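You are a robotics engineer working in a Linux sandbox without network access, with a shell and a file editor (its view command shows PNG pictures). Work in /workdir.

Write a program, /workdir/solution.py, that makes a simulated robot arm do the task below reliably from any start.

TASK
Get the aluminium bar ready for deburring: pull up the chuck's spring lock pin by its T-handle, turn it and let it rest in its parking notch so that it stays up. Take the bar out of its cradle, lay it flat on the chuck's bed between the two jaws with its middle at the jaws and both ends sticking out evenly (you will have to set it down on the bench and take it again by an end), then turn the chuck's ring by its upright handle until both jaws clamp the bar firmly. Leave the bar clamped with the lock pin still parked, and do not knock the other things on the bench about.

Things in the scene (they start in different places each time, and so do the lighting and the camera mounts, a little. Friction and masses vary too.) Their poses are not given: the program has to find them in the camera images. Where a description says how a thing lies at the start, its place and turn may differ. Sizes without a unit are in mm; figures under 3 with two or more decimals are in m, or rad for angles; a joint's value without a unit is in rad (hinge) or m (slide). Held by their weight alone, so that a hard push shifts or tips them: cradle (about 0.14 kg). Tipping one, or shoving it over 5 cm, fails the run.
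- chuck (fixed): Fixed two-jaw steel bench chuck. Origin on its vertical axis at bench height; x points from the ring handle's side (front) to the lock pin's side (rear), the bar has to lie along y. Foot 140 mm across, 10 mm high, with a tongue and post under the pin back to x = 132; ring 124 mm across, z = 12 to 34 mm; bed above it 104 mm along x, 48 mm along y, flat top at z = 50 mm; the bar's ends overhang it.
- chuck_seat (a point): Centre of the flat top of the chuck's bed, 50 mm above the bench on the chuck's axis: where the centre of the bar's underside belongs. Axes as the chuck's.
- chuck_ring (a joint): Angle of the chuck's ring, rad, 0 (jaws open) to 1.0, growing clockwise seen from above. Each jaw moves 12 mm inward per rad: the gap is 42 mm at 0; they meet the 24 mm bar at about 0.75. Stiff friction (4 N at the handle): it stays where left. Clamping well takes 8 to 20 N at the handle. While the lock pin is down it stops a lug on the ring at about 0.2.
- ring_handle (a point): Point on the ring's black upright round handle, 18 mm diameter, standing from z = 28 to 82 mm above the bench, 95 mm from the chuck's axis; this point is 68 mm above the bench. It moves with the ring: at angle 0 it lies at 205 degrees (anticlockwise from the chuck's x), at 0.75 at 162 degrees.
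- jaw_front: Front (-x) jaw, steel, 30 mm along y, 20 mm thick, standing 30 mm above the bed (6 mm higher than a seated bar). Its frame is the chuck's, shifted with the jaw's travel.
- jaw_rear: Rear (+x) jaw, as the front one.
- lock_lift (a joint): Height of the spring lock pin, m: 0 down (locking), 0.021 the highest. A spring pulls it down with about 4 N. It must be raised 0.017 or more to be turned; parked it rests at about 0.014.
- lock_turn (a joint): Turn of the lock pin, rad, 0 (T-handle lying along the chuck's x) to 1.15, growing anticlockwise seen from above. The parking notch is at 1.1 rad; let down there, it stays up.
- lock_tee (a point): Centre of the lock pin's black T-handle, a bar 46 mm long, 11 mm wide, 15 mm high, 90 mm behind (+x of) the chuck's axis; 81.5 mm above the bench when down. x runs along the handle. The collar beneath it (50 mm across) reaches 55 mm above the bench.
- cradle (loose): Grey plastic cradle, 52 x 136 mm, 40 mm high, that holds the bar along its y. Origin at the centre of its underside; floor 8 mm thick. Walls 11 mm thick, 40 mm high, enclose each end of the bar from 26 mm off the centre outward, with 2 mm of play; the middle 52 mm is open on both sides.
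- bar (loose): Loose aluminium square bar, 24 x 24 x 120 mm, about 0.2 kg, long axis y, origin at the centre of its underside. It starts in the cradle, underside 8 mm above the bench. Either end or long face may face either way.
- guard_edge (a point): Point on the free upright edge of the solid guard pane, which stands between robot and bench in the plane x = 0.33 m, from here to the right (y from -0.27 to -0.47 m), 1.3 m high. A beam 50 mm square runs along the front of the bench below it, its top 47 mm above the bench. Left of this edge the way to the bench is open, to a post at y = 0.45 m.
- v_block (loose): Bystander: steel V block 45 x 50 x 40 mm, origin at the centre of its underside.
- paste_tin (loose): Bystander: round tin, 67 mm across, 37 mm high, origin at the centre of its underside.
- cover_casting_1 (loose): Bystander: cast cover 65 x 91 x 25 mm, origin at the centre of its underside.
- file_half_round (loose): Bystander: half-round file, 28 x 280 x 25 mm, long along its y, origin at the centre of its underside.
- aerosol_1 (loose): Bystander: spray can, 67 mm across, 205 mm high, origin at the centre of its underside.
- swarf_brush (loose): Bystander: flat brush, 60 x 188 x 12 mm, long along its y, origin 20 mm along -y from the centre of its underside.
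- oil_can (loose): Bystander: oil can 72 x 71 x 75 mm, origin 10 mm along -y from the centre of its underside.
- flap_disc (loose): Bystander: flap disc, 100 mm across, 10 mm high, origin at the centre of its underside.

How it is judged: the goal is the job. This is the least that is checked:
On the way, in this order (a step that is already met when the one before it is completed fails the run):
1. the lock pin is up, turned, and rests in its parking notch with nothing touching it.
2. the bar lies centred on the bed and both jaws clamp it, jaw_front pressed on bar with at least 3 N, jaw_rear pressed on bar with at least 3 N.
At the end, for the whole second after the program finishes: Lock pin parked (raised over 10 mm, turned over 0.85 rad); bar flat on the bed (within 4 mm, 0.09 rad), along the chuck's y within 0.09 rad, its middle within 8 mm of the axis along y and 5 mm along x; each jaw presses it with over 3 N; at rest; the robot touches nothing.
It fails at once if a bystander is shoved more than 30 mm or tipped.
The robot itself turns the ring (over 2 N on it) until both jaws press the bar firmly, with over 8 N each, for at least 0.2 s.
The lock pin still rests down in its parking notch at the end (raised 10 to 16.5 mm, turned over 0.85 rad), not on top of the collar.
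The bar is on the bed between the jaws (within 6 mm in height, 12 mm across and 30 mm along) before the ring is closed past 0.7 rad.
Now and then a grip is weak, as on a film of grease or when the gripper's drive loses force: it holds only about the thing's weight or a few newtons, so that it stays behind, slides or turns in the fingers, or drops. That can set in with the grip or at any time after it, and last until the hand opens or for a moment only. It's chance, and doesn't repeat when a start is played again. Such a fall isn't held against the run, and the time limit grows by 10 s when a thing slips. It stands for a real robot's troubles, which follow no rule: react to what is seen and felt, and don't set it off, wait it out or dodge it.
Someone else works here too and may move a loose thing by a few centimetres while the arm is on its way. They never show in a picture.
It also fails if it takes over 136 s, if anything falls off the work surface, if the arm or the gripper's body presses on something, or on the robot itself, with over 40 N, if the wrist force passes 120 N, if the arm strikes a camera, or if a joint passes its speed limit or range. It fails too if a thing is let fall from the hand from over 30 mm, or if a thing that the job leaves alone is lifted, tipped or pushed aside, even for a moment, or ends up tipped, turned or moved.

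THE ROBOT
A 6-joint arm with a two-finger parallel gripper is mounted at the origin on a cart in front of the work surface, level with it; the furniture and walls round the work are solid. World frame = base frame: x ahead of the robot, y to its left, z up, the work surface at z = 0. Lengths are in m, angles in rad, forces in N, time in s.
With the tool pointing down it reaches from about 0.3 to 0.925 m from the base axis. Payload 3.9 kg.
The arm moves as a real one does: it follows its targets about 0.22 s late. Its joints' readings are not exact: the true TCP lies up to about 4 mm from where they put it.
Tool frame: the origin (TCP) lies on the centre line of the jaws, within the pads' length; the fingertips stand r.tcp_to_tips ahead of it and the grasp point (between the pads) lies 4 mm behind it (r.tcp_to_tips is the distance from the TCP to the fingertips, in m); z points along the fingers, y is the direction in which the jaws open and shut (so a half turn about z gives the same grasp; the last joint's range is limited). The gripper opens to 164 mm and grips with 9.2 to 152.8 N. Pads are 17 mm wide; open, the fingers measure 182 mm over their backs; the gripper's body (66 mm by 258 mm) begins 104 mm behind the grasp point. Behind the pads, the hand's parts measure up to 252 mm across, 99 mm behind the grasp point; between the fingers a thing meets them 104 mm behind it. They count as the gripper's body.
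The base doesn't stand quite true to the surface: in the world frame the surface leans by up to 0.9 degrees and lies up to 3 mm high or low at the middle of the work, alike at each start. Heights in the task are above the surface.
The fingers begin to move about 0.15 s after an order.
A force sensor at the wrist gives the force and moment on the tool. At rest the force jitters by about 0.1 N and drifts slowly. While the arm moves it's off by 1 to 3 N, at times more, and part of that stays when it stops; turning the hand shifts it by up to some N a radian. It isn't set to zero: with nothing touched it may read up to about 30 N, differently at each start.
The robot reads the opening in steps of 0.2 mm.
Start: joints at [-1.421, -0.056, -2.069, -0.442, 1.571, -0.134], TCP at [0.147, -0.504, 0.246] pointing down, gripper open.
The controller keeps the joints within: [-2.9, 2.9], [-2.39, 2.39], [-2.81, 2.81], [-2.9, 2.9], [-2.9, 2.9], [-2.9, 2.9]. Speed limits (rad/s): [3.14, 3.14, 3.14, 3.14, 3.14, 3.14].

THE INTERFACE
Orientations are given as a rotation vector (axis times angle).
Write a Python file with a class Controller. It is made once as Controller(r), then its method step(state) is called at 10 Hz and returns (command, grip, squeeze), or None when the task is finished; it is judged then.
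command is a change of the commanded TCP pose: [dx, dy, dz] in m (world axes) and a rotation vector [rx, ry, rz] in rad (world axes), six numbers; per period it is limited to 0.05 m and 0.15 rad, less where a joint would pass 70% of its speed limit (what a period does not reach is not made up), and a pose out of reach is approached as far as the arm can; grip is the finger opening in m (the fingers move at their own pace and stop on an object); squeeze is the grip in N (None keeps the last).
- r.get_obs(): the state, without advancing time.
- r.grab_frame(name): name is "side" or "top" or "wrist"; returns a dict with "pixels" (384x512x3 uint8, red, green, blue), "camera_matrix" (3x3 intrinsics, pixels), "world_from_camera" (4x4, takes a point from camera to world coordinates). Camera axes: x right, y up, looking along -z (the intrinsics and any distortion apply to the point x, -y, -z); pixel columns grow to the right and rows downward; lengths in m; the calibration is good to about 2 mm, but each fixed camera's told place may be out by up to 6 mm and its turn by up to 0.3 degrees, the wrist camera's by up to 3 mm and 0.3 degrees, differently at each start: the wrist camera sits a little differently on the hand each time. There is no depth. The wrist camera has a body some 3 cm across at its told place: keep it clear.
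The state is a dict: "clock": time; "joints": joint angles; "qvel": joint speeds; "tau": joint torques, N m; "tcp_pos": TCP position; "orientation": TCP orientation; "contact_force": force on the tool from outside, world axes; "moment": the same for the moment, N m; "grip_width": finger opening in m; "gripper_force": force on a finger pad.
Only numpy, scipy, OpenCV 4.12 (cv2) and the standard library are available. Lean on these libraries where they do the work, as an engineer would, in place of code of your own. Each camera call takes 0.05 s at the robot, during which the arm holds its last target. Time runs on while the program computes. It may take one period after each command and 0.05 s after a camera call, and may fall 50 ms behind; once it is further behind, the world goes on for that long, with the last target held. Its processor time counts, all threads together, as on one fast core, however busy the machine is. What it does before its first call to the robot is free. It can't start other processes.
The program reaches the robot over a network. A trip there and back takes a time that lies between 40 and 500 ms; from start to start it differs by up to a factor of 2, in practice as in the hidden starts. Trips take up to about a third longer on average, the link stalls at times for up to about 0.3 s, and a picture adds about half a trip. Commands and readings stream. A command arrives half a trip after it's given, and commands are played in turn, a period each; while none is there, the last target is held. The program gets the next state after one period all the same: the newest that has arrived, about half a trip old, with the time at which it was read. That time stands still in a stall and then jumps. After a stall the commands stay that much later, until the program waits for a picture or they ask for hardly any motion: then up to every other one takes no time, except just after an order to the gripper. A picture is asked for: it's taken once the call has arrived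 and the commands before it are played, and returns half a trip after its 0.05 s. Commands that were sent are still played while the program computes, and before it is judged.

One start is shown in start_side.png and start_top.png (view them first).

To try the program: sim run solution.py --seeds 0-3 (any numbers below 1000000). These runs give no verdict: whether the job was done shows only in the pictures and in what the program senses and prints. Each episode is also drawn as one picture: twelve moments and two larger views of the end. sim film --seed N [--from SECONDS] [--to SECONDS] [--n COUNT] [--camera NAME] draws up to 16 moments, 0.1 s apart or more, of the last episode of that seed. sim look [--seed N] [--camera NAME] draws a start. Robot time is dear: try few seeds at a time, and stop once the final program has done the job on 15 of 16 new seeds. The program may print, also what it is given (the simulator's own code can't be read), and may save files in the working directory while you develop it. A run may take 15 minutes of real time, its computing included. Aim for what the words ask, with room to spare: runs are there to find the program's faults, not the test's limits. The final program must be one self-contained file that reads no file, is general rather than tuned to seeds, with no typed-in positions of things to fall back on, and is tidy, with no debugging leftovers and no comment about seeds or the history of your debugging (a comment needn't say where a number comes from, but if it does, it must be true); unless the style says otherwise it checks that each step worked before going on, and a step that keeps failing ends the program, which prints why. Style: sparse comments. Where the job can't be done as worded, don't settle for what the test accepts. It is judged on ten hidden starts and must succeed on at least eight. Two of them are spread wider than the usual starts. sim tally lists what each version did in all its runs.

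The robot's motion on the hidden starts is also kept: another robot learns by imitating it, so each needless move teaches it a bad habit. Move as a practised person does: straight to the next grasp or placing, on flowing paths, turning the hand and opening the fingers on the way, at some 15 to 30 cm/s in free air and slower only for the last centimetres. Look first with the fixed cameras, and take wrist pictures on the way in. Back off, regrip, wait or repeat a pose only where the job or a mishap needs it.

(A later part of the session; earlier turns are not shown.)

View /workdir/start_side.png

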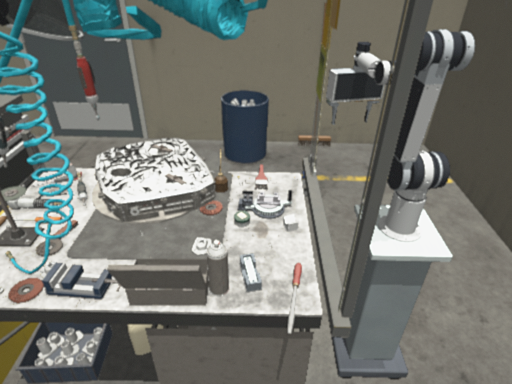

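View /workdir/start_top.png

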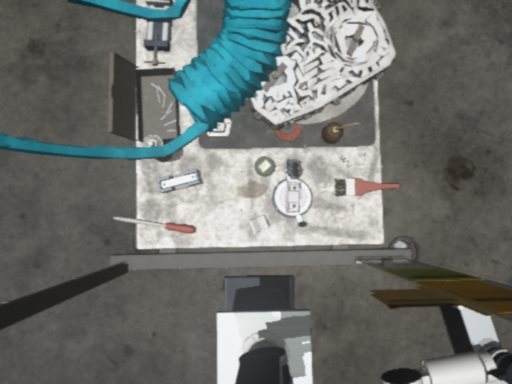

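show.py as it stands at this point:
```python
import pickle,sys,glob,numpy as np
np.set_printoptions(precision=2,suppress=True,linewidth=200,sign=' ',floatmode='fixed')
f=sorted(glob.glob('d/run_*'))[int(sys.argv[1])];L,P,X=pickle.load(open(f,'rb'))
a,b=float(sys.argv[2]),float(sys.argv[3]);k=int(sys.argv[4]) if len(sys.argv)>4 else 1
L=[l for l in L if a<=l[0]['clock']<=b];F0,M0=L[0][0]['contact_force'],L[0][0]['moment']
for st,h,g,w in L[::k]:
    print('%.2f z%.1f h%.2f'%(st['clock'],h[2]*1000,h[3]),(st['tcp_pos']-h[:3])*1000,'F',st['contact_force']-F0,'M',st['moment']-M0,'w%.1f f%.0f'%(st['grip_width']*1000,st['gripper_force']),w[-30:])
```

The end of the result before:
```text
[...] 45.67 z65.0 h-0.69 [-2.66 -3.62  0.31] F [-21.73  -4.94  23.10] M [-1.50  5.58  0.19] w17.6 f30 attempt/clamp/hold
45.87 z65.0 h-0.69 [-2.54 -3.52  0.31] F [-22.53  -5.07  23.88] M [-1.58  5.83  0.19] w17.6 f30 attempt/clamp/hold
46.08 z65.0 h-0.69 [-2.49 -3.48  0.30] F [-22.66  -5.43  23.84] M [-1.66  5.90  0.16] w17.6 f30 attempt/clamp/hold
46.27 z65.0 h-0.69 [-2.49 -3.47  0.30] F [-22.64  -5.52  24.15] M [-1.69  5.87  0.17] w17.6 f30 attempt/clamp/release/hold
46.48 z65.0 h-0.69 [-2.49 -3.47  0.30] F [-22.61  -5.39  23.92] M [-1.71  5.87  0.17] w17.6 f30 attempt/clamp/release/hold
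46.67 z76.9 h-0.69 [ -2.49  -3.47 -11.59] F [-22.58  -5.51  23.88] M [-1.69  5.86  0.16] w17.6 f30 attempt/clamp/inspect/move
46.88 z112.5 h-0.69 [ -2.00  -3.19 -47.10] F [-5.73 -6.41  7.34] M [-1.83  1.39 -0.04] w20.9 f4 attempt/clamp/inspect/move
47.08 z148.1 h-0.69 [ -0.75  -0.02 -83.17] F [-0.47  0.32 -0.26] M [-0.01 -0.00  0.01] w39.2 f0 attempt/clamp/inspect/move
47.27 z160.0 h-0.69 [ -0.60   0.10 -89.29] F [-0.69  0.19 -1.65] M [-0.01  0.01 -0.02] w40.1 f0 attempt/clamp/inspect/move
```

```bash
cd /workdir; python3 show.py -2 7.5 20.5 2; cat > pics.py <<'E'
import pickle,sys,glob,numpy as np,cv2
ims=[]
for k in sys.argv[1:]:
    L,P,X=pickle.load(open(sorted(glob.glob('d/run_*'))[int(k)],'rb'))
    for n,f,o in P[3:]:
        im=f['pixels'][:290,40:472,::-1].copy();cv2.putText(im,'%s %.1f'%(k,o['clock']),(5,15),0,.5,(0,0,255));ims.append(im)
while len(ims)%4: ims.append(ims[0]*0)
cv2.imwrite('a.png',cv2.vconcat([cv2.hconcat(ims[i:i+4]) for i in range(0,len(ims),4)]))
E
python3 pics.py -2 -1
```

View /workdir/a.png

```text
7.59 z79.1 h0.16 [-0.58  0.56 19.82] F [ 0.00  0.00  0.00] M [ 0.00  0.00  0.00] w32.0 f0 attempt/park_pin/grip/hold
7.79 z79.1 h0.16 [ 0.23  0.26  6.20] F [-0.53 -0.39  1.10] M [-0.01  0.04 -0.01] w32.0 f0 attempt/park_pin/grip/hold
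7.99 z79.1 h0.16 [ 0.23  0.01  1.65] F [ 0.07 -0.13  1.42] M [-0.01  0.05 -0.00] w32.0 f0 attempt/park_pin/grip/hold
8.19 z79.1 h0.16 [ 0.17 -0.09  0.68] F [-0.22  0.20  1.17] M [-0.00  0.05 -0.00] w13.5 f0 attempt/park_pin/grip/hold
8.39 z86.9 h0.16 [ 0.25 -0.03 -7.12] F [-1.36  1.43  3.73] M [ 0.48  0.45  0.02] w10.8 f35 attempt/park_pin/move
8.58 z98.0 h0.16 [  0.24  -0.02 -18.25] F [-1.59  1.62  5.34] M [ 0.47  0.46  0.02] w10.8 f35 attempt/park_pin/move
8.79 z100.3 h0.16 [  0.25  -0.02 -20.59] F [-1.65  1.77  6.34] M [ 0.48  0.48  0.01] w10.8 f35 attempt/park_pin/hold
8.99 z100.3 h0.23 [ -0.88  -0.20 -17.82] F [ 6.26  2.96 -4.38] M [ 0.81 -1.93 -0.03] w10.8 f35 attempt/park_pin/move
9.19 z100.3 h0.41 [-0.80 -0.19 -8.44] F [ 6.21  2.26 -3.50] M [ 0.67 -1.85 -0.01] w10.8 f35 attempt/park_pin/move
9.38 z100.3 h0.61 [-0.79 -0.19 -2.81] F [ 5.47  2.15 -4.26] M [ 0.60 -1.89 -0.03] w10.8 f35 attempt/park_pin/move
9.59 z100.3 h0.82 [-0.80 -0.26 -1.51] F [ 6.35  2.52 -4.05] M [ 0.58 -2.00 -0.02] w10.8 f35 attempt/park_pin/move
9.79 z100.3 h1.03 [-0.76 -0.42 -1.29] F [ 6.23  0.96 -3.77] M [ 0.39 -2.08 -0.03] w10.8 f35 attempt/park_pin/move
9.99 z100.3 h1.21 [-0.65 -0.64 -1.21] F [ 6.60  1.28 -5.23] M [ 0.21 -2.22 -0.05] w10.8 f35 attempt/park_pin/move
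10.19 z100.3 h1.27 [-0.51 -0.85 -1.13] F [ 7.69  1.64 -3.85] M [ 0.05 -2.42 -0.04] w10.8 f35 attempt/park_pin/move
10.39 z98.3 h1.27 [-0.33 -1.03  1.01] F [ 7.87  0.44 -4.54] M [-0.09 -2.63 -0.02] w10.8 f35 attempt/park_pin/move
10.59 z93.1 h1.27 [-0.15 -1.15  6.33] F [ 8.77  0.31 -4.89] M [-0.18 -2.86 -0.01] w10.8 f35 attempt/park_pin/move
10.79 z93.1 h1.27 [-0.03 -1.19  6.43] F [ 8.58  0.48 -4.24] M [-0.20 -2.98 -0.00] w11.0 f35 attempt/park_pin/release/hold
10.99 z93.1 h1.27 [ 0.30 -1.16  6.22] F [ 6.59 -0.13 -4.13] M [-0.30 -2.23  0.01] w10.8 f35 attempt/park_pin/release/hold
11.19 z106.5 h1.27 [  0.36  -1.15 -10.93] F [ 5.33  0.10 -4.14] M [-0.29 -2.01  0.03] w10.8 f35 attempt/park_pin/move
11.38 z139.8 h1.27 [  0.11  -1.12 -46.02] F [-1.05  0.55  1.13] M [-0.07  0.04  0.05] w15.0 f0 attempt/park_pin/move
11.58 z153.1 h1.27 [ -0.07  -0.85 -59.70] F [-0.99  0.29  0.79] M [-0.08  0.05  0.06] w31.5 f0 attempt/park_pin/move
12.43 z152.4 h1.28 [ 0.27 13.11 -0.13] F [-1.63  0.42  1.36] M [-0.08  0.02  0.05] w32.0 f0 tempt/load_bar/locate_bar/move
12.62 z150.1 h1.31 [  1.44  53.34   2.91] F [-1.51  0.77  1.30] M [-0.08  0.03  0.06] w32.0 f0 tempt/load_bar/locate_bar/move
12.82 z147.1 h1.36 [   3.06  107.69    6.24] F [-1.43  0.77  1.19] M [-0.07  0.02  0.05] w32.0 f0 tempt/load_bar/locate_bar/move
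13.02 z144.1 h1.40 [   4.80  154.43    9.40] F [-1.72  1.22  1.31] M [ 0.05  0.04  0.05] w41.4 f0 tempt/load_bar/locate_bar/move
13.22 z141.0 h1.44 [   5.71  179.08   10.57] F [-0.12  1.41  1.97] M [ 0.05  0.03  0.05] w41.9 f0 tempt/load_bar/locate_bar/move
13.43 z138.0 h1.49 [   6.35  183.42   10.85] F [-1.09  0.45  0.14] M [-0.06  0.03  0.07] w42.1 f0 tempt/load_bar/locate_bar/move
13.62 z135.7 h1.52 [   6.16  170.26   10.12] F [-0.99  0.49  0.89] M [-0.09  0.03  0.06] w42.1 f0 tempt/load_bar/locate_bar/move
13.82 z135.0 h1.53 [   5.27  129.48    8.78] F [-0.14  0.52 -0.19] M [-0.08 -0.02  0.07] w42.1 f0 tempt/load_bar/locate_bar/move
14.72 z123.2 h1.54 [-0.92  0.21 12.14] F [-1.67  0.65  0.98] M [-0.09  0.01  0.10] w42.1 f0 attempt/load_bar/pick/move
14.92 z87.9 h1.55 [-3.16 -1.63 47.41] F [-1.71  1.09  0.84] M [-0.09  0.01  0.10] w42.1 f0 attempt/load_bar/pick/move
15.11 z48.0 h1.56 [-3.98 -2.35 87.16] F [-1.80  0.48  0.99] M [-0.08  0.04  0.09] w42.1 f0 attempt/load_bar/pick/move
15.31 z29.5 h1.56 [ -2.47  -2.98 100.12] F [-2.00  0.90  1.46] M [-0.08  0.02  0.10] w42.1 f0 attempt/load_bar/pick/move
15.51 z22.6 h1.56 [-0.94 -2.39 81.64] F [-1.40  1.15  1.88] M [-0.09  0.03  0.09] w42.1 f0 attempt/load_bar/pick/move
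15.72 z21.2 h1.56 [ 0.23 -1.49 43.82] F [-1.77  0.95 -0.51] M [-0.09  0.01  0.10] w42.1 f0 ad_bar/pick/grip_bar/grip/hold
15.91 z21.2 h1.56 [ 0.12 -1.08 18.46] F [-1.88  0.87 -0.26] M [-0.09  0.01  0.11] w42.1 f0 ad_bar/pick/grip_bar/grip/hold
16.11 z21.2 h1.56 [ 0.12 -0.59  5.93] F [-2.19 -0.41  0.52] M [-0.07  0.02  0.10] w42.1 f0 ad_bar/pick/grip_bar/grip/hold
16.31 z21.2 h1.56 [ 0.16 -0.26  1.53] F [-1.84  0.80  0.84] M [-0.08  0.03  0.10] w42.1 f0 ad_bar/pick/grip_bar/grip/hold
16.51 z24.8 h1.56 [ 0.19 -0.20 -2.89] F [-0.39  1.39  1.73] M [ 0.10 -0.19  0.11] w24.7 f0 /regrip_on_bench/set_down/move
16.70 z52.6 h1.56 [  0.28  -0.27 -30.77] F [-3.23  1.01  4.84] M [ 0.05  0.34  0.11] w23.8 f25 /regrip_on_bench/set_down/move
16.92 z88.4 h1.56 [  8.50  -2.46 -66.51] F [-3.37  1.12  6.76] M [ 0.12  0.47  0.10] w23.8 f25 /regrip_on_bench/set_down/move
17.12 z95.0 h1.56 [ 45.48 -12.22 -72.39] F [-1.70  0.50 -2.30] M [-0.11 -0.02  0.09] w23.8 f25 /regrip_on_bench/set_down/move
17.31 z95.0 h1.56 [ 98.87 -26.44 -55.64] F [-0.96  0.18 -3.21] M [-0.11 -0.01  0.09] w23.8 f25 /regrip_on_bench/set_down/move
17.52 z87.6 h1.56 [132.69 -35.12 -13.76] F [ 0.70  0.28  0.12] M [-0.15 -0.20  0.10] w23.8 f25 /regrip_on_bench/set_down/move
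17.72 z52.7 h1.56 [114.23 -30.01  39.01] F [ 0.36  1.40 -0.41] M [-0.12 -0.12  0.09] w23.8 f25 /regrip_on_bench/set_down/move
17.92 z28.8 h1.56 [ 67.58 -17.66  66.39] F [-1.10  1.00 -0.79] M [-0.08  0.05  0.10] w23.8 f25 /regrip_on_bench/set_down/move
18.10 z18.0 h1.56 [28.05 -7.07 73.91] F [-2.21  0.86  0.79] M [-0.04  0.22  0.09] w23.8 f25 /regrip_on_bench/set_down/move
18.32 z14.2 h1.56 [ 6.51 -1.31 53.33] F [-2.03  1.12 -0.95] M [-0.05  0.13  0.11] w23.8 f25 /regrip_on_bench/set_down/move
18.51 z13.4 h1.56 [ 1.93 -0.05 27.87] F [-2.41  0.76 -1.40] M [-0.07  0.05  0.11] w23.8 f25 d_bar/regrip_on_bench/set_down
18.72 z12.6 h1.56 [  0.84   0.27  11.90] F [-1.61  0.00 -1.29] M [-0.07  0.04  0.10] w23.8 f25 d_bar/regrip_on_bench/set_down
18.92 z11.8 h1.56 [ 0.41  0.06  5.34] F [-1.74  0.04 -0.87] M [-0.09  0.04  0.09] w23.8 f25 d_bar/regrip_on_bench/set_down
19.11 z15.0 h1.56 [ 0.57 -0.28  0.00] F [-3.08  0.62  6.80] M [ 0.14  0.41  0.08] w23.8 f25 d_bar/regrip_on_bench/set_down
19.32 z15.0 h1.56 [ 1.73 -0.85 -0.05] F [-4.42  2.25 20.52] M [ 0.52  1.04  0.10] w23.8 f25 r/regrip_on_bench/release/hold
19.52 z15.0 h1.56 [ 2.56 -1.22 -0.09] F [-6.04  3.18 30.15] M [ 0.82  1.47  0.10] w23.8 f25 r/regrip_on_bench/release/hold
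19.71 z15.0 h1.56 [  2.20  12.68   0.01] F [-0.35 -1.18 11.14] M [-0.31 -0.40  0.10] w23.8 f25 /load_bar/regrip_on_bench/move
19.91 z15.0 h1.56 [-0.66  0.30 -0.17] F [-1.79  0.05  0.39] M [-0.08  0.05  0.10] w28.0 f0 attempt/recover/release/hold
20.11 z15.0 h1.56 [-0.98  0.24  0.03] F [-1.60  0.62  0.75] M [-0.06 -0.00  0.11] w39.7 f0 attempt/recover/release/hold
20.32 z18.3 h1.56 [-1.47 -5.73 -3.08] F [-1.84 -1.26  0.52] M [-0.30  0.02  0.09] w40.1 f0 attempt/recover/move
20.50 z44.0 h1.56 [ -0.38  -3.16 -28.69] F [-1.41  0.62  0.68] M [-0.06 -0.01  0.10] w40.1 f0 attempt/recover/move
```

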